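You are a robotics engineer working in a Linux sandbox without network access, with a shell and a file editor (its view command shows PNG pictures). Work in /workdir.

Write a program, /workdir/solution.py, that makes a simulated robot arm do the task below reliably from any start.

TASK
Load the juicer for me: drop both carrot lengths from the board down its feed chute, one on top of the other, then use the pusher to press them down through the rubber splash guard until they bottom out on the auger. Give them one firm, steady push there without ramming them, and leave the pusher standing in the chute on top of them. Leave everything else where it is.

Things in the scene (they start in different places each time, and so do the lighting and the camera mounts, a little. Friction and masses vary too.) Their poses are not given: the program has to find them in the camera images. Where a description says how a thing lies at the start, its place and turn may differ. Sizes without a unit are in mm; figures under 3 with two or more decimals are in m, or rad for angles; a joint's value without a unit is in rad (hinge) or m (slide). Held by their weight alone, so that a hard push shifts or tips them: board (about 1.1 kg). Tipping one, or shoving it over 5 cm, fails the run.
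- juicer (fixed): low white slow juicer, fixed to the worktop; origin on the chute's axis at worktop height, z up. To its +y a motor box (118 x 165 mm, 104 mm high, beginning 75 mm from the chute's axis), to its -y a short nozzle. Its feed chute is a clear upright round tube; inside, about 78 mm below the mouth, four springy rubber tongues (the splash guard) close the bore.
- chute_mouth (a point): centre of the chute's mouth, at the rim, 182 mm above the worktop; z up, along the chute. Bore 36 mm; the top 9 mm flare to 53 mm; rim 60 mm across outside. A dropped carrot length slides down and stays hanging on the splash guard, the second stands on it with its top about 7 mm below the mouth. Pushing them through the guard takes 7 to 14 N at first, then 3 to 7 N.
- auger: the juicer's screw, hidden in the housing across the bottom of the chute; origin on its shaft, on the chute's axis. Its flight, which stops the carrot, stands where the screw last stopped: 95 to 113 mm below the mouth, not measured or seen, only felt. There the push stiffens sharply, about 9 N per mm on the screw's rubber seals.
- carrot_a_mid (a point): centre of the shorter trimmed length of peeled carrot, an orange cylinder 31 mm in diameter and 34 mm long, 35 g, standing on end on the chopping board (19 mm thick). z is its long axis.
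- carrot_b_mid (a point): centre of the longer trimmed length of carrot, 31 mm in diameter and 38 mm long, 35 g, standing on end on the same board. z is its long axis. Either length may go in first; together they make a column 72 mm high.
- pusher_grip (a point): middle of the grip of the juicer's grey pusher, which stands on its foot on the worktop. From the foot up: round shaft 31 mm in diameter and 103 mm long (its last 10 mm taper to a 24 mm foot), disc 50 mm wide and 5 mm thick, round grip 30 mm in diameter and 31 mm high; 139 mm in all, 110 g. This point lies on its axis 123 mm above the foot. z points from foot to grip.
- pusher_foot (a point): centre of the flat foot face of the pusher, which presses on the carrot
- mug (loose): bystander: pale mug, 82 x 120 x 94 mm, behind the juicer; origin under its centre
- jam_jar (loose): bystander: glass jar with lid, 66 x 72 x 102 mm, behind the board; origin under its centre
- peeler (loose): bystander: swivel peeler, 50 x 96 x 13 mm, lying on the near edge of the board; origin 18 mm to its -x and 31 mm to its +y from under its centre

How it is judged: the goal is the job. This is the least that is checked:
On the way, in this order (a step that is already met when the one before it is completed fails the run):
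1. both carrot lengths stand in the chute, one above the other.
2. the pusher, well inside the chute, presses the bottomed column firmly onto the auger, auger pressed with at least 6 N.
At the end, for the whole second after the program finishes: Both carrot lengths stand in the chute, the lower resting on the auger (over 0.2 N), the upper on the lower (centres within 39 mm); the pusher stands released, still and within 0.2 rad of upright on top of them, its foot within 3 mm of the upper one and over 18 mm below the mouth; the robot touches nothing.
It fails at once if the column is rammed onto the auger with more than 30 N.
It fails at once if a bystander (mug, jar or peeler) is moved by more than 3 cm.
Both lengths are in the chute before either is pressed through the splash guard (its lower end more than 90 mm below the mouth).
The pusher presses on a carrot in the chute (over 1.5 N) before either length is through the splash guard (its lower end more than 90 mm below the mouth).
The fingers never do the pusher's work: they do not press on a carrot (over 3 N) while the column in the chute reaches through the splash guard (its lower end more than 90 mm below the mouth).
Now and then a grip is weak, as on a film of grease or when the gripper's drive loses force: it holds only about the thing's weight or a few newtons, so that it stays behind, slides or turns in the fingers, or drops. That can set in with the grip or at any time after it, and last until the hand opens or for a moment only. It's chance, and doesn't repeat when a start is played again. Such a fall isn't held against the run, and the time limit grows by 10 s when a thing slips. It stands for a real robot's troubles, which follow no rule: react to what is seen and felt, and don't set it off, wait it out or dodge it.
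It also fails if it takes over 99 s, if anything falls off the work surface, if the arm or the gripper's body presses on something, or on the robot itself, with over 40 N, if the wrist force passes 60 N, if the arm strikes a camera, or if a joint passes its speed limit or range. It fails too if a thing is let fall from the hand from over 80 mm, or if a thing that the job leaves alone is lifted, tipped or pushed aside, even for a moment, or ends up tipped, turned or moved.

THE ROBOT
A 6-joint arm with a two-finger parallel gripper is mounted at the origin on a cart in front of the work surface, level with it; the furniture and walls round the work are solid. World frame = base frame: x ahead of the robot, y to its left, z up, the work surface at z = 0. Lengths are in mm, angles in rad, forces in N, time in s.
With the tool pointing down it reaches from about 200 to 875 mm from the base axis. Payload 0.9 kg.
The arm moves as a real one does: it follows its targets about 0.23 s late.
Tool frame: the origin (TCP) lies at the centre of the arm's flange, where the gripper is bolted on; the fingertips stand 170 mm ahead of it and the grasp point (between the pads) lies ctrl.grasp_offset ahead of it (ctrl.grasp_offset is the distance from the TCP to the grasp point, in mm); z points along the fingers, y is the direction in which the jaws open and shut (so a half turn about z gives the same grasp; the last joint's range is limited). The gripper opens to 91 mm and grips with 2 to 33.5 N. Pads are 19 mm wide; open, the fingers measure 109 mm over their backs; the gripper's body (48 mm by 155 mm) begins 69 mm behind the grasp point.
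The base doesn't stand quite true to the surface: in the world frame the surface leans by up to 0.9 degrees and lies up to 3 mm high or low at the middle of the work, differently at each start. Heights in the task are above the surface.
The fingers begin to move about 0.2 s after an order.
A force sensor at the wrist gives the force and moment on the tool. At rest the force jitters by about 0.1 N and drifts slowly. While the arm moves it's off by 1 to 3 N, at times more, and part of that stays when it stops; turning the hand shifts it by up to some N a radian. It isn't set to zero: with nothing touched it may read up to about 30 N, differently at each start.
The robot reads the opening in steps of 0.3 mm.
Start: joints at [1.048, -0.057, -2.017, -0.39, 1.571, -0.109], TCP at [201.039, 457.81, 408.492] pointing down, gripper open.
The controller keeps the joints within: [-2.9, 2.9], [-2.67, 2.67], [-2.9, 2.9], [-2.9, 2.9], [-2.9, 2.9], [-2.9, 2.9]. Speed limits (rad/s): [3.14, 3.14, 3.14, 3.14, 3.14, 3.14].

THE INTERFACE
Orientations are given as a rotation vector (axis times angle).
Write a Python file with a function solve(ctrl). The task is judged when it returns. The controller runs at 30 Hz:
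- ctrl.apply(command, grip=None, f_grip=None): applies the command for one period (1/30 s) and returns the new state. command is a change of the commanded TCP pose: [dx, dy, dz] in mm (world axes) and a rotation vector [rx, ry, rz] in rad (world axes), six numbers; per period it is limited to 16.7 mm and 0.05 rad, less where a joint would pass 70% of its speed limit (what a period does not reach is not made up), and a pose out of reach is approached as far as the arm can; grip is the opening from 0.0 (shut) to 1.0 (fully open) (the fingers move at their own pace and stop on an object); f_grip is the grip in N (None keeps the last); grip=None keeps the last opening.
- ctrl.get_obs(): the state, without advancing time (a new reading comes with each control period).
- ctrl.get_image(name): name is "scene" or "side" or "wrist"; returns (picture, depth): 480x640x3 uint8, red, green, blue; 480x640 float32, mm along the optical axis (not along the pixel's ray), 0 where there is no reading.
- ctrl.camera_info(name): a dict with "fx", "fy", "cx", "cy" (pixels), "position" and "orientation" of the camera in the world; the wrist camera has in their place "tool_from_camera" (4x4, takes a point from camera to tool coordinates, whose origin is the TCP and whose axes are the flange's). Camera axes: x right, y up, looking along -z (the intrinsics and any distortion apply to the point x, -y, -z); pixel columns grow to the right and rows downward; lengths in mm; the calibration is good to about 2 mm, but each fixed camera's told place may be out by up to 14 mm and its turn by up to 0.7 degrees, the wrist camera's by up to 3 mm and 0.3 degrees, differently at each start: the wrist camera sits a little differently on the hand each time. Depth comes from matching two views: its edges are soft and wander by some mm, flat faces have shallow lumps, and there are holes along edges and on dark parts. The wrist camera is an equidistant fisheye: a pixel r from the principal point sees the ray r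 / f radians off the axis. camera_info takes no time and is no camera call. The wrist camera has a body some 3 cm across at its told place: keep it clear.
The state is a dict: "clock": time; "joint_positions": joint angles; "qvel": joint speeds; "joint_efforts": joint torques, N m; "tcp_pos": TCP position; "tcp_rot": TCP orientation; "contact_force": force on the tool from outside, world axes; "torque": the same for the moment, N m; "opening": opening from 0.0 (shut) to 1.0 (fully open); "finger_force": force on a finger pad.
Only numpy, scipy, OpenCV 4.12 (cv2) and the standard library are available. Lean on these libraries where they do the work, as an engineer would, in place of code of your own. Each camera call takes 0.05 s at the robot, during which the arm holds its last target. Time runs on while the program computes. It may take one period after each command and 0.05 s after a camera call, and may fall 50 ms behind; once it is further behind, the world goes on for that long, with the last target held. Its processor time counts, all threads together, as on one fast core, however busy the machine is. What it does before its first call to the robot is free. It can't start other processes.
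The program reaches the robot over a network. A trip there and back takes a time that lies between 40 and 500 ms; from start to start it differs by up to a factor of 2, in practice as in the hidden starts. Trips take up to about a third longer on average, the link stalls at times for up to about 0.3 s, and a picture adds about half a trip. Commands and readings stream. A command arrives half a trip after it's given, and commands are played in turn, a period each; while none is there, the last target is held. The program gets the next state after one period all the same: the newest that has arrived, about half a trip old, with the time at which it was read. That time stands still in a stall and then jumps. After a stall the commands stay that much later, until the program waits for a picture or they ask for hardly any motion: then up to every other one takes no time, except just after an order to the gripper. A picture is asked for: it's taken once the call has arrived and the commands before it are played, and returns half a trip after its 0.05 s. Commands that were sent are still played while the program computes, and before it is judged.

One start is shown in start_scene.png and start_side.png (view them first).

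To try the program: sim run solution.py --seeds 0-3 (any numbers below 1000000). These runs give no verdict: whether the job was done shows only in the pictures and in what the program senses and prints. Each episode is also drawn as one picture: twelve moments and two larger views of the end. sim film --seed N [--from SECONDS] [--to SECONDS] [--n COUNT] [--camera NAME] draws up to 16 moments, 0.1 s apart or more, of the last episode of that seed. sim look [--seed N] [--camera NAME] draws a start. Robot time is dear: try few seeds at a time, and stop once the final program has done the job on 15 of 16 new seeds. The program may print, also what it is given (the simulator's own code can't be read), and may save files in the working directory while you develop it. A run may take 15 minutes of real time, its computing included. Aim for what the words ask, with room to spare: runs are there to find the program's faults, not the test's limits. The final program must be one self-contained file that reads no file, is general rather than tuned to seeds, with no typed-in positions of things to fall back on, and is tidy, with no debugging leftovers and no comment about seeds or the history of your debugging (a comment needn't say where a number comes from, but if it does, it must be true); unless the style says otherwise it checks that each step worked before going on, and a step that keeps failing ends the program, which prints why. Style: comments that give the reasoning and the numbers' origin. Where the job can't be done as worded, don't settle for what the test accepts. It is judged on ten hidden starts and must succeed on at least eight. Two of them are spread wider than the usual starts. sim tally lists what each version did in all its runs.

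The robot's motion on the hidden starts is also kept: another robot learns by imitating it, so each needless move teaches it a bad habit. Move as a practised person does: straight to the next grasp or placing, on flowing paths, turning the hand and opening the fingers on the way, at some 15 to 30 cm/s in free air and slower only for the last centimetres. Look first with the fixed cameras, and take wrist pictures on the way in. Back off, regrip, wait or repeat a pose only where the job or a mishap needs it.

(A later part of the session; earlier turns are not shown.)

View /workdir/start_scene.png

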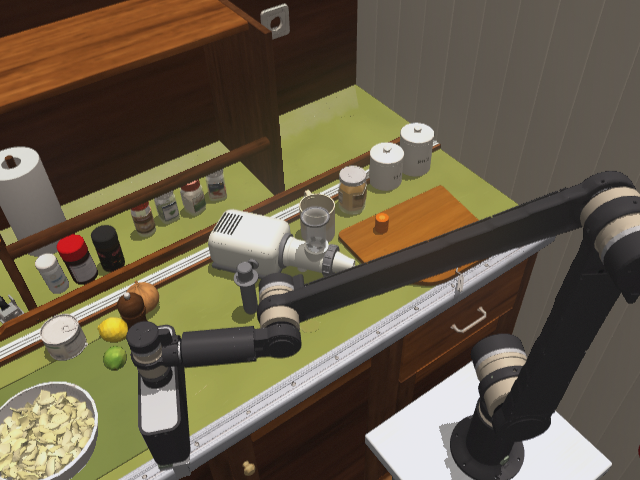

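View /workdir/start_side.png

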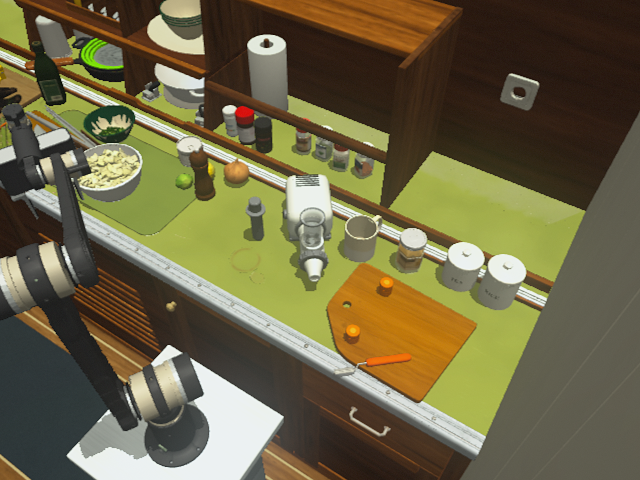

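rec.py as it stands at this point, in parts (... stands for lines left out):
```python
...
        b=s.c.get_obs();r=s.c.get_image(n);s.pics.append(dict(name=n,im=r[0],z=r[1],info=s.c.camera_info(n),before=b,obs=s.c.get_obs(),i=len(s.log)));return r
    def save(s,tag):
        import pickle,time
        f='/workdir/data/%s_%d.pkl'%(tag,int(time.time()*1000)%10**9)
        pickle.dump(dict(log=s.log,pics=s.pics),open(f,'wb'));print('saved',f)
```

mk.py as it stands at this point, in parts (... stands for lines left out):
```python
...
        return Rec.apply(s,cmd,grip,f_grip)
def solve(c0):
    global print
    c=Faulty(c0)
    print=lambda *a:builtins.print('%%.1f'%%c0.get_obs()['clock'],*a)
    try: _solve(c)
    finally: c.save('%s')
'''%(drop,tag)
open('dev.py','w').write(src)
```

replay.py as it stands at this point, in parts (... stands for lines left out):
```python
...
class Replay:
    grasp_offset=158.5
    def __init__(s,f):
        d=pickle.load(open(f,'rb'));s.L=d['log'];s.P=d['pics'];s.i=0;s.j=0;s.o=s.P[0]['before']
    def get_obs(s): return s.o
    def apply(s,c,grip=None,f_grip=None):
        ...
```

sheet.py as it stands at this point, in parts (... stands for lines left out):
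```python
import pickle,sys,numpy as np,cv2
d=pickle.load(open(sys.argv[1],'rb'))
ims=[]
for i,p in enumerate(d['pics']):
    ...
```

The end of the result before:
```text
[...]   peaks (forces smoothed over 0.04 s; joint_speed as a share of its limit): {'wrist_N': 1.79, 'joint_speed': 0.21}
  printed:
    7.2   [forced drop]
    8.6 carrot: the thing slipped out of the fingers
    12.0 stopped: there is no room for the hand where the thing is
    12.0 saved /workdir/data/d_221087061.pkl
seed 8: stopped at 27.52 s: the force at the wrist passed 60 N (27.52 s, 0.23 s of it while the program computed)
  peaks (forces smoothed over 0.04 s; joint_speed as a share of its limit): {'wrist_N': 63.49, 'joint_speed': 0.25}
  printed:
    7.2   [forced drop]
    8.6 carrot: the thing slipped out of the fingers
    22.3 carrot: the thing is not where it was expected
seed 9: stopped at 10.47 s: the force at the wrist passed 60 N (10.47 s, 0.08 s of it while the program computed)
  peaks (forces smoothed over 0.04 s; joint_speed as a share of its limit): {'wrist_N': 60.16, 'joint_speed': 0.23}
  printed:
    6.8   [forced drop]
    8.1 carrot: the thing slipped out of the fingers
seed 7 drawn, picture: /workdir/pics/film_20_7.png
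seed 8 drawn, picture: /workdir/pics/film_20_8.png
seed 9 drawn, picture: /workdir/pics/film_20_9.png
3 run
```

```bash
cd /workdir; python3 sheet.py data/d_221087061.pkl; python3 dbg.py data/d_221087061.pkl; sim film --seed 9 --from 6.5 --to 10.5 --n 12 --camera side; sim film --seed 8 --from 6.5 --to 27.5 --n 16 --camera wrist
```

View /workdir/pics/s.png

```text
room 48.6 [ 557.9 -209.2   44. ] 56.0 18 [ 557.7 -153.3  133.6   29. ] [ 595.9 -100.4   91.6]
carrot: the thing slipped out of the fingers
room -9.0 [531.8 -65.9  20.2] 56.0 26 [ 588.2 -119.5   91.7   29. ] [ 601.4 -106.6   83.9]
room -24.1 [531.9 -57.   20.3] 56.0 28 [532.7  62.9 189.3  42. ] [527.7  60.3 172.3]
room -24.1 [531.9 -57.   20.3] 56.0 28 [532.7  62.9 189.3  42. ] [527.7  60.3 172.3]
room -9.0 [531.8 -65.9  20.2] 56.0 18 [ 588.2 -119.5   91.7   29. ] [ 601.4 -106.6   83.9]
room -2.9 [531.8 -66.3  20.1] 56.0 26 [ 588.1 -130.5   82.5   29. ] [ 602.  -109.5   75.6]
room -30.4 [531.9 -56.6  20.2] 56.0 28 [532.9  88.3 168.4  42. ] [527.7  84.6 158.8]
room -30.4 [531.9 -56.6  20.2] 56.0 28 [532.9  88.3 168.4  42. ] [527.7  84.6 158.8]
room -2.9 [531.8 -66.3  20.1] 56.0 18 [ 588.1 -130.5   82.5   29. ] [ 602.  -109.5   75.6]
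room -1.7 [531.8 -66.3  19.7] 56.0 17 [ 571.4 -109.1   49.9   18. ] [582.8 -97.5  48.9]
room -30.5 [531.9 -56.6  19.8] 56.0 28 [533.2 109.7 143.5  42. ] [538.9 106.3 134.2]
room -30.5 [531.9 -56.6  19.8] 56.0 28 [533.2 109.7 143.5  42. ] [538.9 106.3 134.2]
room -1.7 [531.8 -66.3  19.7] 56.0 9 [ 571.4 -109.1   49.9   18. ] [582.8 -97.5  48.9]
room -9.0 [531.8 -65.9  20.2] 44.0 26 [ 588.2 -119.5   91.7   29. ] [ 601.4 -106.6   83.9]
room -24.1 [531.9 -57.   20.3] 44.0 28 [532.7  62.9 189.3  42. ] [527.7  60.3 172.3]
room -24.1 [531.9 -57.   20.3] 44.0 28 [532.7  62.9 189.3  42. ] [527.7  60.3 172.3]
room -9.0 [531.8 -65.9  20.2] 44.0 18 [ 588.2 -119.5   91.7   29. ] [ 601.4 -106.6   83.9]
room -2.9 [531.8 -66.3  20.1] 44.0 26 [ 588.1 -130.5   82.5   29. ] [ 602.  -109.5   75.6]
room -30.4 [531.9 -56.6  20.2] 44.0 28 [532.9  88.3 168.4  42. ] [527.7  84.6 158.8]
room -30.4 [531.9 -56.6  20.2] 44.0 28 [532.9  88.3 168.4  42. ] [527.7  84.6 158.8]
room -2.9 [531.8 -66.3  20.1] 44.0 18 [ 588.1 -130.5   82.5   29. ] [ 602.  -109.5   75.6]
room 0.5 [531.8 -66.3  19.7] 44.0 26 [ 588.1 -139.4   71.3   29. ] [ 604.5 -115.8   65. ]
room -30.5 [531.9 -56.6  19.8] 44.0 28 [533.2 109.7 143.5  42. ] [538.9 106.3 134.2]
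room -30.5 [531.9 -56.6  19.8] 44.0 28 [533.2 109.7 143.5  42. ] [538.9 106.3 134.2]
room -1.6 [531.8 -66.3  19.7] 44.0 0 [ 520.4 -222.8   37.6   24. ] [ 513.2 -225.7   16.6]
stopped: there is no room for the hand where the thing is
picture: /workdir/pics/part_0_9.png
picture: /workdir/pics/part_1_8.png
```

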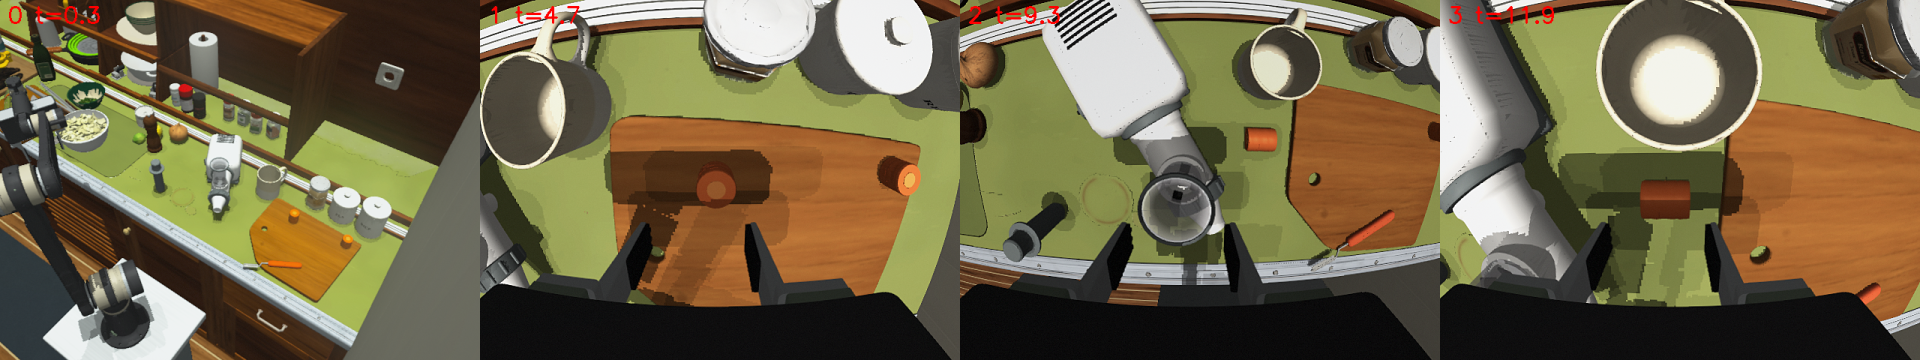

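View /workdir/pics/part_0_9.png

View /workdir/pics/part_1_8.png

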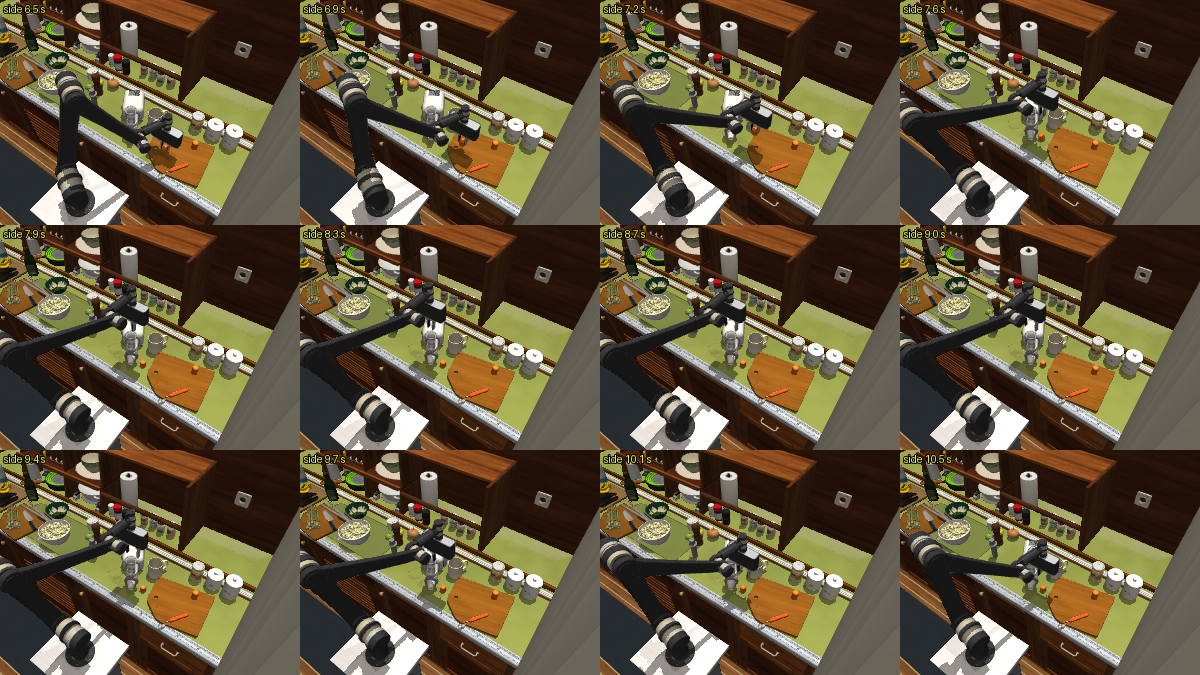

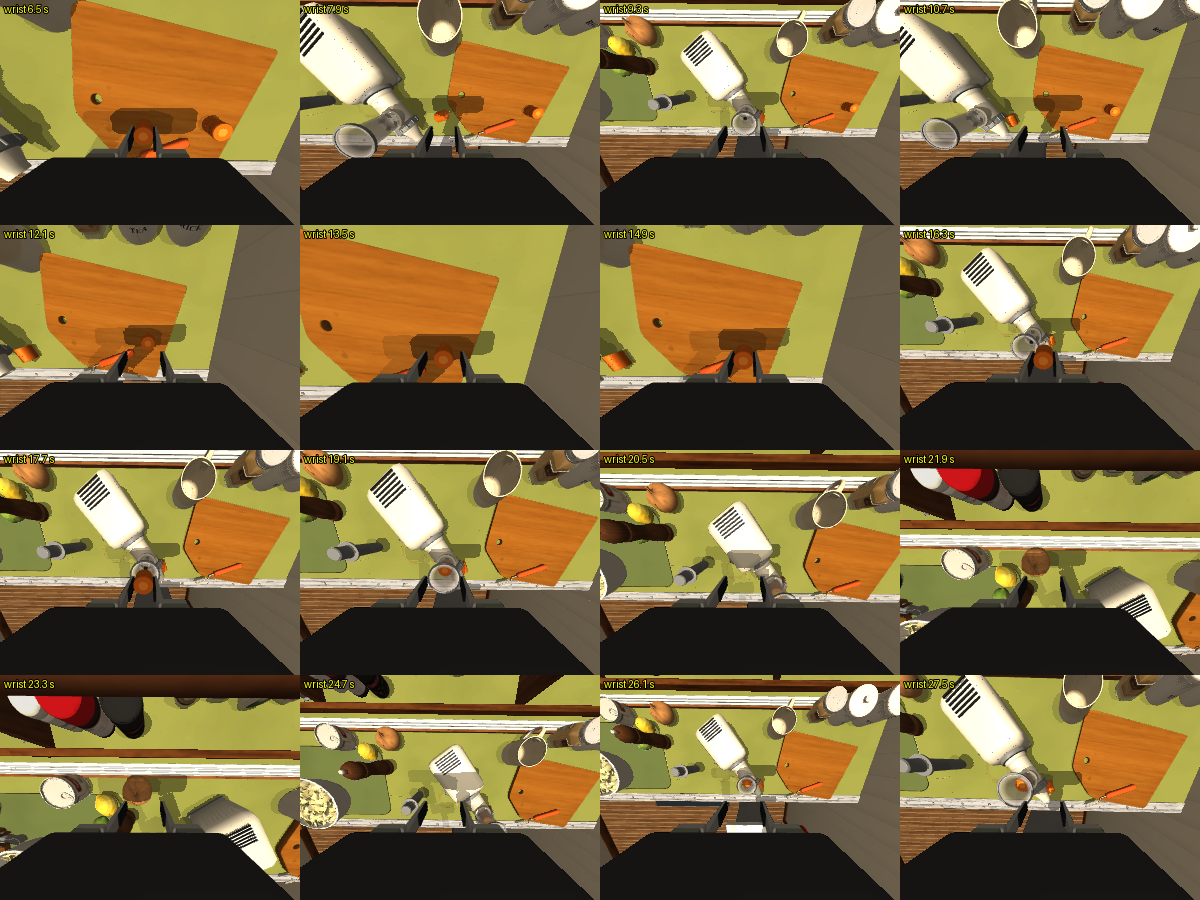

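```bash
cd /workdir; python3 - <<'E'
from ed import edit
s=open('solution.py').read()
a=s.index('class Job:');b=s.index('    # ------------------------------------------------------------------ carrots')
s=s[:a]+'''class Job:
    def __init__(self, ctrl):
        self.ctrl = ctrl
        self.arm = Arm(ctrl)
        self.plane = None       # the worktop, once the wrist camera has measured it
        self.up = Z
        self.scenery = None     # points of all that stands about, roughly, from a fixed camera
        self.seen = np.zeros((0, 3))    # the same, finely, as far as the wrist camera has seen it
        self.before = None      # `seen` as it was when the pusher was first taken
        self.board = None
        self.carrots = []       # tops of the carrots still to fetch
        self.pusher = None      # top of the pusher, if its place is known
        self.mouth = None       # the mouth's centre
        self.chute = None       # the chute, once measured from straight over it
        self.loaded = 0
        self.held = None        # the solid in the hand, in the hand frame
        self.home = None        # where the last thing stood when it was taken: a flat, free place

    # ------------------------------------------------------------------ looking

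    def survey(self):
        """Rough places from the side camera. The arm starts in the scene camera's way, so that
        one is asked only for what is missing."""
        for name in ("side", "scene"):
            view = fixed_view(*self.ctrl.get_image(name), self.ctrl.camera_info(name))
            if self.scenery is None:
                x, y, z = view.points.T
                robot = (x < 330) & (z > 150)
                self.scenery = thinned(view.points[(x > 260) & (x < 900) & (np.abs(y) < 650)
                                                   & (z > 10) & (z < 550) & ~robot], 12)
            if not self.carrots:
                board, self.carrots = sight_board_and_carrots(view)
                self.board = self.board if board is None else board
            if self.mouth is None:
                self.mouth = sight_mouth(view)
            if self.pusher is None and (blob := standing_pusher(view)) is not None:
                self.pusher = view.sighted(blob, 120) + 19 * Z      # the blob centres on the grip
            if self.carrots and self.mouth is not None and self.pusher is not None:
                break
        if self.mouth is None or self.board is None:
            raise Failure("the fixed cameras do not show the chute and the board")

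    def look(self, settle=0.27):
        """A wrist view with its heights over the worktop; what it shows is remembered."""
        view = self.arm.look(settle)
        if self.plane is None:
            self.register(view)
        view.set_plane(self.plane)
        if self.held is None:
            points = view.points[view.on_worktop & (view.height > 5)]
            # Not the stray depth round the gripper's own edges.
            own = np.abs(self.arm.target.inverse().apply(points) + 60 * Z) < [45, 90, 80 + TIP]
            self.seen = thinned(np.vstack([points[~own.all(axis=1)], self.seen]), 4)
        return view

    def register(self, view):
        """Take the worktop from the first wrist view, and shift what the fixed camera told by
        the error which the carrots reveal in it."""
        self.plane = view.worktop_plane((10, 4, 2))
        self.up = unit(np.append(-self.plane[:2], 1))
        view.set_plane(self.plane)
        shifts = [(top - rough) * [1, 1, 0] for top in carrot_tops(view) for rough in self.carrots]
        # 14 mm and 0.7 degrees at 1.4 m come to about 30 mm. The true shift suits both carrots.
        shift = min((s for s in shifts if np.linalg.norm(s) < 40), default=np.zeros(3),
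                    key=lambda s: (-sum(np.linalg.norm(s - t) < 15 for t in shifts), s @ s))

        def corrected(points):
            points = points + shift
            return points + np.multiply.outer(points[..., :2] @ self.plane[:2] + self.plane[2], Z)

        self.scenery, self.mouth = corrected(self.scenery), corrected(self.mouth)
        self.carrots = [corrected(top) for top in self.carrots]
        self.pusher = None if self.pusher is None else corrected(self.pusher)

    def read_chute(self, view):
        """Measure the chute and count what is in it, from a view down its mouth."""
        self.chute = fit_chute(view, self.mouth, self.up) or self.chute
        if self.chute is None:
            raise Failure("the wrist camera does not find the chute's mouth")
        self.mouth = self.chute.top
        if self.held is None:
            count = carrots_in_chute(view, self.chute)
            self.loaded = self.loaded if count is None else count

    def over_chute(self, point, within):
        return apart(point, self.mouth) < within

    def upright(self, thing):
        return angle_between(thing.axis, self.up) < 0.35

    def loose_carrots(self, view):
        """Tops of the carrots in a view that are not down the chute, nearest to the hand first."""
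        def plausible(top):
            if self.over_chute(top, 30) and top[2] < self.mouth[2] + 5:
                return False
            # A carrot is carried from the board to the chute. Further off there are onions and
            # other orange things; higher than on the board it can only rest on the juicer.
            return self.over_chute(top, 200) or (apart(top, self.board) < 330 and top[2] < 75)

        return sorted(filter(plausible, carrot_tops(view)),
                      key=lambda top: apart(top, self.arm.target.pos))

    def find_carrot(self, view):
        """The carrot nearest to the hand, measured."""
        for top in self.loose_carrots(view):
            if carrot := fit_carrot(view, top, self.up):
                return carrot
        return None

    def find_pusher(self, view):
        """The pusher: standing on the worktop, standing in the chute, or fallen."""
        blobs = [blob for blob in view.blobs(view.grey & (view.points[:, 2] > self.mouth[2] + 15), 600)
                 if self.over_chute(view.summit(blob), 30)]
        for blob in [*blobs, standing_pusher(view)]:
            if blob is not None and (pusher := best_fit([Solid(PUSHER, view.summit(blob), self.up)],
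                                                        view.points[blob])):
                return pusher
        if self.before is None:
            return None
        # A fallen pusher is something grey where there was nothing before.
        new = view.grey & view.on_worktop & (view.height > 8)
        new[new] = cKDTree(self.before).query(view.points[new], distance_upper_bound=7)[0] > 7
        for blob in sorted(view.blobs(new, 1200), key=view.area, reverse=True)[:4]:
            if pusher := fit_fallen_pusher(view.points[blob]):
                return pusher
        return None

    def lookouts(self, offsets):
        """Wrist views for finding a lost thing: from here, then from places round the mouth."""
        yield self.look()
        for offset in offsets:
            self.travel(Pose(self.mouth + offset, pointing_down(self.up)), self.way_out(), arrive=0)
            yield self.look()

    def measure_held(self, view):
        """Update where the held thing sits in the hand: it may have slid or turned."""
        colour = view.warm if self.held.outline is CARROT else view.grey
        points = self.arm.target.inverse().apply(view.points[colour])
        points = points[(np.abs(points[:, 1]) < 30) & (np.linalg.norm(points, axis=1) < 160)]
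        points = points[self.held.distance(points) < 25]
        # The jaws leave it free only to slide down and to turn about their own axis.
        starts = [self.held.moved(Pose(slide * Z, Rotation.from_euler("y", turn)))
                  for slide, turn in ((0, 0), (10, 0), (5, 0.4), (5, -0.4))]
        self.held = best_fit(starts, points) or self.held

    # ------------------------------------------------------------------ moving

    def chute_points(self):
        """Points round the chute, whose clear wall the cameras show only in part."""
        angles, depths = np.meshgrid(np.arange(24) * np.pi / 12, np.arange(0, 80, 8))
        radii = np.where(depths < 10, 30, 22)
        return self.mouth + np.stack([radii * np.cos(angles), radii * np.sin(angles), -depths],
                                     -1).reshape(-1, 3)

    def spheres(self, hand, opening):
        """Spheres round the gripper, what it holds and the arm; None for an awkward pose."""
        arm = arm_spheres(hand, self.ctrl.grasp_offset)
        if arm is None:
            return None
        local = gripper_spheres(opening)
        if self.held:
            centres = np.linspace(self.held.top - 16 * self.held.axis,
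                                  self.held.foot + 16 * self.held.axis, 5)
            local = np.vstack([local, np.column_stack([centres, np.full(5, 16.0)])])
        return np.vstack([np.column_stack([hand.apply(local[:, :3]), local[:, 3]]), arm])

    def lift_needed(self, hand):
        """How far a pose must be raised to pass over the things on the worktop."""
        margin = 25     # for the fixed camera's remaining error and the rounding of corners
        spheres = self.spheres(hand, self.arm.jaws)
        if spheres is None:
            return 0.0
        needed = spheres[:, 3] + margin - spheres[:, 2]
        things = np.vstack([self.scenery, self.chute_points()])
        things = things[(things[:, 2] < MOUTH_HEIGHT + 25)      # walls and shelves go higher
                        & (things[:, 2] > -needed.max()) & (apart(things, hand.pos) < 400)]
        under = cdist(spheres[:, :2], things[:, :2]) < spheres[:, 3:] + margin
        return max(0.0, (np.where(under, things[:, 2], 0).max(axis=1, initial=0) + needed).max())

    def route(self, start, goal, speed=TRAVEL_SPEED):
        """Legs from start to over goal: straight seen from above, and in height the taut string
        over whatever stands in between."""
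        poses = between(start, goal, 15)
        lifts = np.array([self.lift_needed(pose) for pose in poses])
        corners = [0]
        while (i := corners[-1]) < len(poses) - 1:
            slopes = (lifts[i + 1:] - lifts[i]) / np.arange(1, len(poses) - i)
            corners.append(i + 1 + int(slopes.argmax()))
        return [(poses[i].shifted(lifts[i] * Z), speed) for i in corners]

    def travel(self, goal, leave, arrive=15, stop=lambda: False):
        """Go to `goal` in one motion: out along `leave`, over the scenery, and straight down for
        the last `arrive` mm."""
        start = self.arm.target.shifted(leave)
        legs = [(start, 1.5 * NEAR_SPEED), *self.route(start, goal.shifted(arrive * self.up)),
                (goal, NEAR_SPEED)]
        return self.arm.move(legs, blend=0.65, stop=stop)

    def way_out(self):
        """How to start off: straight up from the chute's mouth, backwards if the hand leans."""
        hand = self.arm.target
        back = hand.rot.apply(-Z)
        if angle_between(back, self.up) > 0.2:
            return BACK_OFF * back
        at_mouth = self.over_chute(hand.pos, 30) and hand.pos[2] < self.mouth[2] + 40
        return 25 * self.up if self.held or at_mouth else np.zeros(3)

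    def clearance(self, hand, opening, obstacles, floor):
        """Least room round the robot at a pose, and on the way down to it and in."""
        before = hand.shifted(hand.rot.apply(-BACK_OFF * Z))
        spheres, earlier = self.spheres(hand, opening), self.spheres(before, opening)
        if spheres is None or earlier is None or min(spheres[:, :3] @ self.up - spheres[:, 3]) < floor:
            return -np.inf
        swept = np.vstack([spheres, (spheres + earlier) / 2,
                           *(earlier + [0, 0, height, 0] for height in range(0, 150, 25))])
        return (obstacles.query(swept[:, :3], distance_upper_bound=60)[0] - swept[:, 3]).min()

    def roomiest(self, options, place, floor, least):
        """The first (pose, opening) with room to spare, else the one with the most, provided that
        is `least` mm. What is no higher than the level `floor` is only to be stayed above."""
        fine = self.seen[(apart(self.seen, place) < 250) & (self.seen @ self.up > floor + 6)]
        rough = self.scenery[apart(self.scenery, place) > 110]
        obstacles = cKDTree(np.vstack([fine, rough, self.chute_points()]))
        best, best_room = None, least
        for hand, opening in options:
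            room = self.clearance(hand, opening, obstacles, floor - 2)
            if room > best_room and self.can_turn_to(hand):
                best, best_room = (hand, opening), room
                if room > 10:
                    break
        return best

    def can_turn_to(self, goal):
        """Whether the arm gets through the shortest turn to a pose, made a little higher up."""
        return all(arm_spheres(pose.shifted(60 * Z), self.ctrl.grasp_offset) is not None
                   for pose in between(self.arm.target, goal, 8))

    def least_turn_first(self, poses):
        return sorted(poses, key=lambda pose: (pose.rot * self.arm.target.rot.inv()).magnitude())

    # ------------------------------------------------------------------ picking

    def resting_level(self, thing):
        """Level, along `up`, of what a solid rests on."""
        rise = thing.axis @ self.up
        radii, heights = thing.outline.T
        level = thing.top @ self.up + (heights * rise - radii * np.sqrt(max(1 - rise ** 2, 0))).min()
        # One that lies in the flare has the rim to be kept clear of.
        return max(level, self.mouth @ self.up - 2) if self.over_chute(thing.middle, 25) else level

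    def off_the_floor(self, hand, thing):
        """The pose, raised if need be to keep the fingertips 4 mm over what the solid rests on."""
        return hand.shifted(max(self.resting_level(thing) + 4 - hand.lowest_tip(self.up), 0) * self.up)

    def upright_grasps(self, thing):
        """Grasps from above. The fingers reach so far down a carrot that 15 mm or more stick out
        to enter the chute, and on the pusher to 3 mm from the disc, which bears the push should
        the pads slide."""
        depth = 19.0 if thing.outline is CARROT else 28.0
        axis = self.up if angle_between(thing.axis, self.up) < 0.1 else thing.axis
        return [Pose(thing.top - (depth - TIP) * thing.axis, pointing_down(axis, yaw))
                for yaw in np.radians(np.arange(-90, 91, 15))]

    def leaning_grasps(self, thing):
        """Grasps for standing a fallen solid up. That takes a quarter turn, so the hand leans
        about half of it one way now, and the rest the other way afterwards."""
        ends, depth, poses = [thing], 27.0, []
        if thing.outline is CARROT:
            ends, depth = [thing, Solid(CARROT, thing.foot, -thing.axis)], 25.0
        for end in ends:
            lean, jaws = angle_between(end.axis, self.up), unit(np.cross(self.up, end.axis))
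            for slant in (0.5 * lean, 0.6 * lean, 0.4 * lean):
                if slant > 1.05:    # the hand could not lean so far to set it down
                    continue
                fingers = -Rotation.from_rotvec(-slant * jaws).apply(end.axis)
                pos = end.top - (depth - TIP * np.cos(slant) - PAD * np.sin(slant)) * end.axis
                for y in (jaws, -jaws):
                    rot = Rotation.from_matrix(np.column_stack([np.cross(y, fingers), y, fingers]))
                    poses.append(self.off_the_floor(Pose(pos, rot), thing))
        return poses

    def fetching_grasps(self, thing):
        """Any hold that gets a solid out of a tight corner, the squarest first. The flat gripper
        can lean away from what is beside it, and a carrot turns into line as the jaws close."""
        heading = np.arctan2(thing.axis[1], thing.axis[0])
        if thing.outline is CARROT:
            centre, askew = thing.middle, np.radians(np.arange(0, 360, 15))
        elif self.upright(thing):
            centre, askew = thing.top - 13 * thing.axis, np.radians(np.arange(0, 360, 15))
        else:
            # By the shaft, just under the disc, which is about where it balances.
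            centre, askew = thing.top - 58 * thing.axis, np.radians([0, 180, 15, 195, -15, 165])
        askew = sorted(askew, key=lambda angle: round(abs(np.sin(2 * angle)), 3))
        return [self.off_the_floor(Pose(centre, pointing_down(self.up, heading + angle)
                                        * Rotation.from_euler("y", lean)), thing)
                for leans in ((0, 0.25, -0.25), (0.5, -0.5, 0.75, -0.75))
                for angle in askew for lean in leans]

    def summit(self, thing):
        """The point over which to look at a solid: above its middle, as high as it reaches."""
        if self.upright(thing):
            return thing.top
        return np.append(thing.middle[:2], max(thing.top[2], thing.foot[2]) + 16)

    def look_pose(self, top):
        """Fingertips 50 mm over a thing's top, as far as its surroundings allow."""
        hand = Pose(top + (50 + TIP) * self.up, pointing_down(self.up))
        if 30 < (distance := apart(top, self.mouth)) < 120:     # the juicer would hide it
            hand = hand.shifted(unit((top - self.mouth) * [1, 1, 0]) * min(50, 120 - distance))
        walls = self.scenery[self.scenery[:, 2] > MOUTH_HEIGHT + 25]
        for _ in range(8):
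            lifted = hand.shifted(self.lift_needed(hand) * Z)
            spheres = self.spheres(lifted, OPENING)
            if spheres is None:
                break
            if (cdist(spheres[:, :3], walls) - spheres[:, 3:]).min(initial=np.inf) > 20:
                return lifted
            hand = hand.shifted(-20 * unit(hand.pos * [1, 1, 0]))
        raise Failure("the thing is where the arm cannot get at it")

    def approach(self, top, find):
        """Come over a thing's expected top, opening on the way, and measure it."""
        for _ in range(4):
            if self.arm.jaws != OPENING:
                self.arm.open()
            goal = self.look_pose(top)
            if np.linalg.norm(goal.pos - self.arm.target.pos) > 25:
                self.travel(goal, self.way_out())
            view = self.look()
            thing = find(view)
            if thing is None:
                raise Mishap("the thing is not where it was expected")
            top, expected = self.summit(thing), top
            # A standing one may be off by the fixed camera's error. A lying one may be rolling.
            if apart(top, expected) < (40 if self.upright(thing) else 8):
                return thing, view
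        raise Mishap("the thing does not keep still")

    def vacate(self, thing, view):
        """A thing is about to be taken: it is no obstacle any more, and if it stands on the board
        or the worktop, that is a place to set things down."""
        floor = self.resting_level(thing)
        # The depth that trails off behind its edges goes with it.
        self.seen = self.seen[(thing.distance(self.seen) > 14) | (self.seen @ self.up < floor + 6)]
        if self.home is None or (self.upright(thing) and thing.foot[2] < 35):
            radial, axial = thing.radial_axial(view.points)
            ring = view.points[(radial > 22) & (radial < 45) & (np.abs(axial + thing.length) < 7), 2]
            self.home = np.append(thing.foot[:2], np.median(ring) if len(ring) > 20 else thing.foot[2])
            heights = self.scenery[:, 2]
            self.scenery = self.scenery[(apart(self.scenery, self.home) > 45)
                                        | (heights < self.home[2] + 5) | (heights > thing.top[2] + 15)]
        if thing.outline is PUSHER and self.before is None:
            self.before = self.seen[apart(self.seen, thing.foot) > 40]

    def grip(self, thing, poses, least):
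        """Move in and close the fingers on a solid; False if none of the poses has room."""
        options = [(pose, opening) for opening in (OPENING, NARROW_OPENING) for pose in poses]
        choice = self.roomiest(options, thing.middle, self.resting_level(thing), least)
        if choice is None:
            return False
        hand, opening = choice
        if opening != self.arm.jaws:
            self.arm.open(opening)
        ahead = hand.rot.apply(Z)
        before = hand.shifted(-BACK_OFF * ahead)
        legs = [*self.route(self.arm.target, before, NEAR_SPEED), (before, NEAR_SPEED),
                (hand.shifted(-12 * ahead), NEAR_SPEED), (hand, FINE_SPEED)]
        self.arm.tare()
        if not self.arm.move(legs, stop=lambda: self.arm.force() @ ahead < -12):
            self.back_off()
            raise Mishap("the fingers met something on the way in")
        self.held = thing.moved(hand.inverse())
        self.squeeze()
        return True

    def back_off(self):
        hand = self.arm.target
        self.arm.move([(hand.shifted(hand.rot.apply(-(BACK_OFF + 20) * Z)), NEAR_SPEED)])

    def grip_force(self):
        """Ample for a 35 g carrot; on the pusher nearly all there is, for the push."""
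        return 18.0 if self.held.outline is CARROT else 32.0

    def lost(self):
        """Carrot and grip are 30 mm or more across: fingers that close further hold nothing."""
        return self.arm.opening < 22

    def limp(self):
        return self.arm.state["finger_force"] < 0.4 * self.grip_force()

    def squeeze(self):
        """Close the fingers until they are felt to bear on the thing."""
        wide = self.arm.jaws - 3
        self.arm.shut(self.grip_force())
        self.arm.hold(1.3, until=lambda: self.lost() or (self.arm.opening < wide and not self.limp()))
        if self.lost() or self.arm.opening >= wide:
            self.let_go()
            self.back_off()
            raise Mishap("the fingers did not close on the thing")

    def let_go(self, opening=OPENING):
        """Open the fingers. They start 0.2 s after the order and are off the thing soon after."""
        self.held = None
        self.arm.open(opening)
        self.arm.hold(0.3)

    def check_held(self):
        if self.lost():
            self.let_go()
            raise Mishap("the thing slipped out of the fingers")

    def carry(self, goal):
        """Lift what was just gripped and take it to `goal`.

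        If the grip is felt to go limp before the thing is properly off its rest, take hold anew."""
        start = self.arm.target

        def limp_at_start():
            return np.linalg.norm(self.arm.target.pos - start.pos) < 8 and self.limp()

        for retries in (2, 1, 0):
            if self.travel(goal, self.way_out(), arrive=8,
                           stop=lambda: self.lost() or (retries and limp_at_start())) or self.lost():
                break
            print("the grip went limp: taking hold again")
            self.arm.open(NARROW_OPENING + 4)
            self.arm.move([(start, FINE_SPEED)], blend=0.25)
            self.arm.hold(1.0, until=lambda: self.arm.opening > NARROW_OPENING + 2)
            self.squeeze()
        self.check_held()

    def upright_over(self, place, rot):
        """The hand's pose, near orientation `rot`, that holds the thing upright with its foot at
        `place`. A lean within the measurement's scatter (3 degrees) is left as it is."""
        axis = rot.apply(self.held.axis)
        if angle_between(axis, self.up) > 0.06:
            rot = swing(axis, self.up) * rot
        return Pose(place - rot.apply(self.held.foot), rot)

    def set_down(self, stand):
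        """Put the held thing on the free place, upright if `stand`, else lying as it is held.
        Returns the point over which to look for it."""
        def resting(rot):
            if stand:
                return self.upright_over(self.home, rot)
            thing = self.held.moved(Pose(self.home, rot))
            sunk = self.home @ self.up - self.resting_level(thing)
            return Pose(self.home - (thing.middle - self.home) * [1, 1, 0] + sunk * self.up, rot)

        level = resting(self.arm.target.rot).rot
        poses = [resting(Rotation.from_rotvec(self.up * yaw) * level).shifted(3 * self.up)
                 for yaw in np.radians(np.arange(0, 360, 20))]
        choice = self.roomiest([(pose, OPENING) for pose in self.least_turn_first(poses)],
                               self.home, self.home @ self.up, least=2)
        if choice is None:
            raise Failure("there is no room to set the thing down")
        hand = choice[0]
        self.carry(hand.shifted(25 * self.up))
        if stand:
            self.measure_held(self.look(settle=0))
        hand = resting(hand.rot)
        self.arm.tare()
        # Aimed 1 mm low, to be sure of touching; the arm gives that much with a few newtons.
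        self.arm.move([(hand.shifted(10 * self.up), FINE_SPEED), (hand.shifted(-self.up), 25)],
                      stop=lambda: self.lost() or self.arm.force() @ self.up > 6)
        self.check_held()
        top = self.summit(self.held.moved(hand))
        self.arm.hold(0.1)
        self.let_go()
        self.back_off()
        return top

    def pick(self, top, find):
        """Take hold of the thing expected at `top`, so that it hangs upright from the fingers."""
        for _ in range(4):
            thing, view = self.approach(top, find)
            self.vacate(thing, view)
            if self.upright(thing):
                if self.grip(thing, self.least_turn_first(self.upright_grasps(thing)), least=3):
                    return
            elif self.grip(thing, self.least_turn_first(self.leaning_grasps(thing)), least=6):
                print("it has fallen over: standing it up")
                top = self.set_down(stand=True)
                continue
            if not self.grip(thing, self.fetching_grasps(thing), least=0):
                raise Failure("there is no room for the hand where the thing is")
            print("it is in a tight corner: fetching it out")
            top = self.set_down(stand=False)
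        raise Mishap("the thing does not stay standing")

    def bring_to_chute(self, gap):
        """Carry the held thing to `gap` over the mouth and measure how it sits in the hand there."""
        level = pointing_down(self.up)
        self.carry(Pose(self.mouth + gap * self.up - level.apply(self.held.foot), level))
        # The arm need be still only while the chute itself has yet to be measured.
        view = self.look(settle=0 if self.chute else 0.33)
        self.check_held()
        self.measure_held(view)
        if self.chute is None:
            self.read_chute(view)
        if angle_between(self.held.axis, -Z) > 0.6:
            self.set_down(stand=True)
            raise Mishap("the thing had turned in the fingers and was set down")

'''+s[b:]
open('solution.py','w').write(s)
edit([
('from scipy.spatial import cKDTree\n','from scipy.spatial import cKDTree\nfrom scipy.spatial.distance import cdist\n'),
('''NARROW_OPENING = 44.0   # for a thing that has come to lie close to another
''','''NARROW_OPENING = 44.0   # for a thing that has come to lie close to another
BACK_OFF = 45.0         # the straight way in to a grasp: over 15 mm more than the fingers' reach
'''),
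('''def swing(a, b):''','''def apart(points, point):
    """Distance as seen from above."""
    return np.linalg.norm((points - point)[..., :2], axis=-1)


def swing(a, b):'''),
('''class Solid(NamedTuple):''','''def between(start, goal, count):
    """Evenly spaced poses along the straight way and the shortest turn."""
    turn = (goal.rot * start.rot.inv()).as_rotvec()
    return [Pose(start.pos + s * (goal.pos - start.pos), Rotation.from_rotvec(s * turn) * start.rot)
            for s in np.linspace(0, 1, count)]


class Solid(NamedTuple):'''),
('''    offset = view.points - top
    points = view.points[view.warm & (np.hypot(offset[:, 0], offset[:, 1]) < 27)
                         & (np.abs(offset[:, 2] + 7) < 17)]
''','''    points = view.points[view.warm]
    points = points[(apart(points, top) < 27) & (np.abs(points[:, 2] - top[2] + 7) < 17)]
'''),
('''    close = np.linalg.norm(view.points[:, :2] - guess[:2], axis=1) < 75
    points = view.points[close & view.grey & (np.abs(view.height - MOUTH_HEIGHT + 3) < 8)]
''','''    points = view.points[view.grey & (np.abs(view.height - MOUTH_HEIGHT + 3) < 8)]
    points = points[apart(points, guess) < 75]
'''),
('''    sample = points[::max(1, len(points) // 200), :2]
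    radius = np.linalg.norm(sample[None] - centres[:, None], axis=2)
''','''    radius = cdist(centres, points[::max(1, len(points) // 200), :2])
'''),
('abs(twist) > 2.5','abs(twist) > 2.2'),
('''    spheres = [(76, 10, -138, 24), (45, 5, -138, 24)]''','''    spheres = [(76, 10, -138, 22), (45, 5, -138, 22)]'''),
('''    spheres += [(0, y, z, 29) for y in (-57, -28, 0, 28, 57) for z in (-89, -130)]
''','''    spheres += [(x, y, z, 14) for x in (-12, 12) for y in np.linspace(-66, 66, 8)
                for z in (-80, -102, -124, -146)]
'''),
('''        for view in self.lookouts():
            if self.over_chute(self.arm.target.pos, 40):
                self.read_chute(view)
''','''        # First from the board's side of the juicer, where it most likely fell.
        for view in self.lookouts([(0, -130, 60), (0, 0, 100), (0, -280, 60), (-30, 130, 60)]):
            if self.over_chute(self.arm.target.pos, 40):
                self.read_chute(view)
'''),
('''        for view in self.lookouts():
            if pusher''','''        # High enough to pass over it, should it stand in the chute.
        for view in self.lookouts([(0, 150, 180), (0, -150, 180), (0, 320, 180)]):
            if pusher'''),
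('''[top for top in self.carrots
                                    if np.linalg.norm((top - taken)[:2]) > 25]''','''[top for top in self.carrots if apart(top, taken) > 25]'''),
('''        self.arm.move([(self.arm.target.shifted(65 * self.up), NEAR_SPEED)])
''','''        self.back_off()
'''),
])
E
cat > rec.py <<'E'
class Rec:
    def __init__(s,c,tag='x'):
        import time
        s.c=c;s.log=[];s.n_=0;s.grasp_offset=c.grasp_offset;s.MotionError=c.MotionError
        s.fn='/workdir/data/%s_%d.pkl'%(tag,int(time.time()*1000)%10**9);s.fh=open(s.fn,'wb');builtins.print(s.fn)
    def put(s,pic=None):
        import pickle
        pickle.dump(dict(log=s.log,pics=[pic] if pic else []),s.fh);s.fh.flush();s.log=[]
    def apply(s,cmd,grip=None,f_grip=None):
        o=s.c.apply(cmd,grip=grip,f_grip=f_grip);s.log.append((np.array(cmd,float),grip,f_grip,o));s.n_+=1
        if len(s.log)>=5:s.put()
        return o
    def get_obs(s): return s.c.get_obs()
    def camera_info(s,n): return s.c.camera_info(n)
    def get_image(s,n):
        b=s.c.get_obs();r=s.c.get_image(n);s.put(dict(name=n,im=r[0],z=r[1],info=s.c.camera_info(n),before=b,obs=s.c.get_obs(),i=s.n_));return r
E
sed -i "s/c=Faulty(c0)/c=Faulty(c0,'%s')/; s/finally: c.save('%s')/finally: c.put()/" mk.py
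cat > load.py <<'E'
import pickle
def load(f):
    d=dict(log=[],pics=[]);h=open(f,'rb')
    while True:
        try: c=pickle.load(h)
        except Exception: return d
        d['log']+=c['log'];d['pics']+=c['pics']
E
sed -i "s/pickle.load(open(f,'rb'))/__import__('load').load(f)/" plot.py replay.py; sed -i "s/pickle.load(open(sys.argv\[1\],'rb'))/__import__('load').load(sys.argv[1])/" sheet.py
cat > dbg.py <<'E'
from replay import *
import solution as S,time
np.set_printoptions(precision=1,suppress=True,linewidth=200)
o=S.Job.roomiest;oc=S.Job.clearance;rooms=[]
def cl(self,*a):
    r=oc(self,*a);rooms.append(r);return r
def ro(self,options,place,floor,least):
    rooms.clear();t=time.time();r=o(self,options,place,floor,least);print('  roomiest',place,len(rooms),np.array(rooms[:14]),'best %.1f'%max(rooms),r and (r[0].pos,r[0].rot.apply([0,0,1])*57,r[1]),'%.2fs'%(time.time()-t));return r
S.Job.clearance=cl;S.Job.roomiest=ro
class RP(Replay):
    # pictures are handed out in order; states follow the picture they precede
    def apply(s,c,grip=None,f_grip=None):
        lim=s.P[s.j]['i'] if s.j<len(s.P) else len(s.L)
        if s.i<lim: s.o=s.L[s.i][3];s.i+=1
        return s.o
try: S.solve(RP(sys.argv[1]))
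except IndexError: print('end of record')
E
for f in data/d_221087061.pkl data/c_*; do echo $f; OMP_NUM_THREADS=1 python3 dbg.py $f; done
```

```text
data/d_221087061.pkl
  roomiest [ 557.9 -209.    33.5] 1 [inf] best inf (array([ 557.9, -209.2,   44. ]), array([  0.1,   0.7, -57. ]), 56.0) 0.01s
carrot: the thing slipped out of the fingers
  roomiest [531.8 -61.4  15.9] 24 [ -7.8 -36.8 -36.8  -7.8  -inf -29.8 -29.8  -2.8  -inf -30.2 -30.2  -0.8  -7.8 -36.8] best -0.8 None 0.05s
  roomiest [531.8 -61.4  15.9] 184 [ -9.2  -7.7 -11.6   0.4  -7.1   7.6  -9.2 -11.6  -9.7  -inf  -inf  -inf  -6.4  -5.6] best 10.0 (array([531.8, -61.4,  15.9]), array([  0.1,   0.7, -57. ]), 44.0) 0.31s
carrot: the fingers did not close on the thing
end of record
data/c_221003275.pkl
  roomiest [ 420.8 -206.9   27.8] 1 [16.] best 16.0 (array([ 420.6, -207.1,   38.3]), array([  0.8,   0.6, -57. ]), 56.0) 0.01s
  roomiest [ 500.2 -191.2   32.9] 8 [ 5.   6.1  2.8  5.7  2.8 10.   5.6 16.4] best 16.4 (array([ 500. , -191.2,   43.4]), array([  0.8,   0.6, -57. ]), 56.0) 0.02s
  roomiest [376.  286.7  67.9] 1 [34.3] best 34.3 (array([374. , 287. , 120.8]), array([  0.8,   0.6, -57. ]), 56.0) 0.01s
pushed with 18.8 N, foot 42.0 mm under the mouth
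pusher left with its foot 39.5 mm under the mouth, leaning 0.03 rad
done: both carrots are down on the auger, with the pusher standing on them
data/c_221005728.pkl
  roomiest [ 554.  -208.2   31.9] 1 [27.8] best 27.8 (array([ 554.1, -208.2,   42.4]), array([ -0.7,   0.1, -57. ]), 56.0) 0.01s
  roomiest [ 497.4 -227.5   36.4] 6 [ 3.9  4.1  3.4  9.7  3.1 11. ] best 11.0 (array([ 497.2, -227.5,   46.9]), array([ -0.7,   0.1, -57. ]), 56.0) 0.02s
  roomiest [414.8 218.7  70.7] 1 [15.2] best 15.2 (array([414.3, 218. , 123.7]), array([ -0.7,   0.1, -57. ]), 56.0) 0.01s
pushed with 18.4 N, foot 32.6 mm under the mouth
pusher left with its foot 30.0 mm under the mouth, leaning 0.03 rad
done: both carrots are down on the auger, with the pusher standing on them
data/c_221006259.pkl
  roomiest [ 551.3 -238.3   32.9] 1 [17.9] best 17.9 (array([ 551.3, -238.2,   43.4]), array([ -0.8,   0.4, -57. ]), 56.0) 0.01s
  roomiest [ 459.7 -243.4   38.1] 4 [-0.   6.6 -0.5 12.4] best 12.4 (array([ 459.7, -243.4,   48.6]), array([ -0.8,   0.4, -57. ]), 56.0) 0.01s
  roomiest [486.6 217.3  72.8] 1 [11.4] best 11.4 (array([486.6, 217.1, 125.8]), array([ -0.8,   0.4, -57. ]), 56.0) 0.01s
pushed with 18.5 N, foot 37.8 mm under the mouth
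pusher left with its foot 35.3 mm under the mouth, leaning 0.01 rad
done: both carrots are down on the auger, with the pusher standing on them
data/c_221022702.pkl
  roomiest [ 450.9 -170.    31.1] 1 [14.5] best 14.5 (array([ 450.8, -170.2,   41.6]), array([ -0.1,   0.8, -57. ]), 56.0) 0.01s
  roomiest [ 514.8 -337.6   23.8] 8 [-2.9  3.5 -2.4  4.1 -0.6  4.6  0.5 10.4] best 10.4 (array([ 514.8, -337.8,   34.3]), array([ -0.1,   0.8, -57. ]), 56.0) 0.02s
  roomiest [411.7 240.3  69.2] 2 [ 6.3 14.6] best 14.6 (array([411.3, 239.9, 122.2]), array([ -0.1,   0.8, -57. ]), 56.0) 0.01s
pushed with 18.6 N, foot 42.4 mm under the mouth
pusher left with its foot 39.4 mm under the mouth, leaning 0.04 rad
done: both carrots are down on the auger, with the pusher standing on them
```

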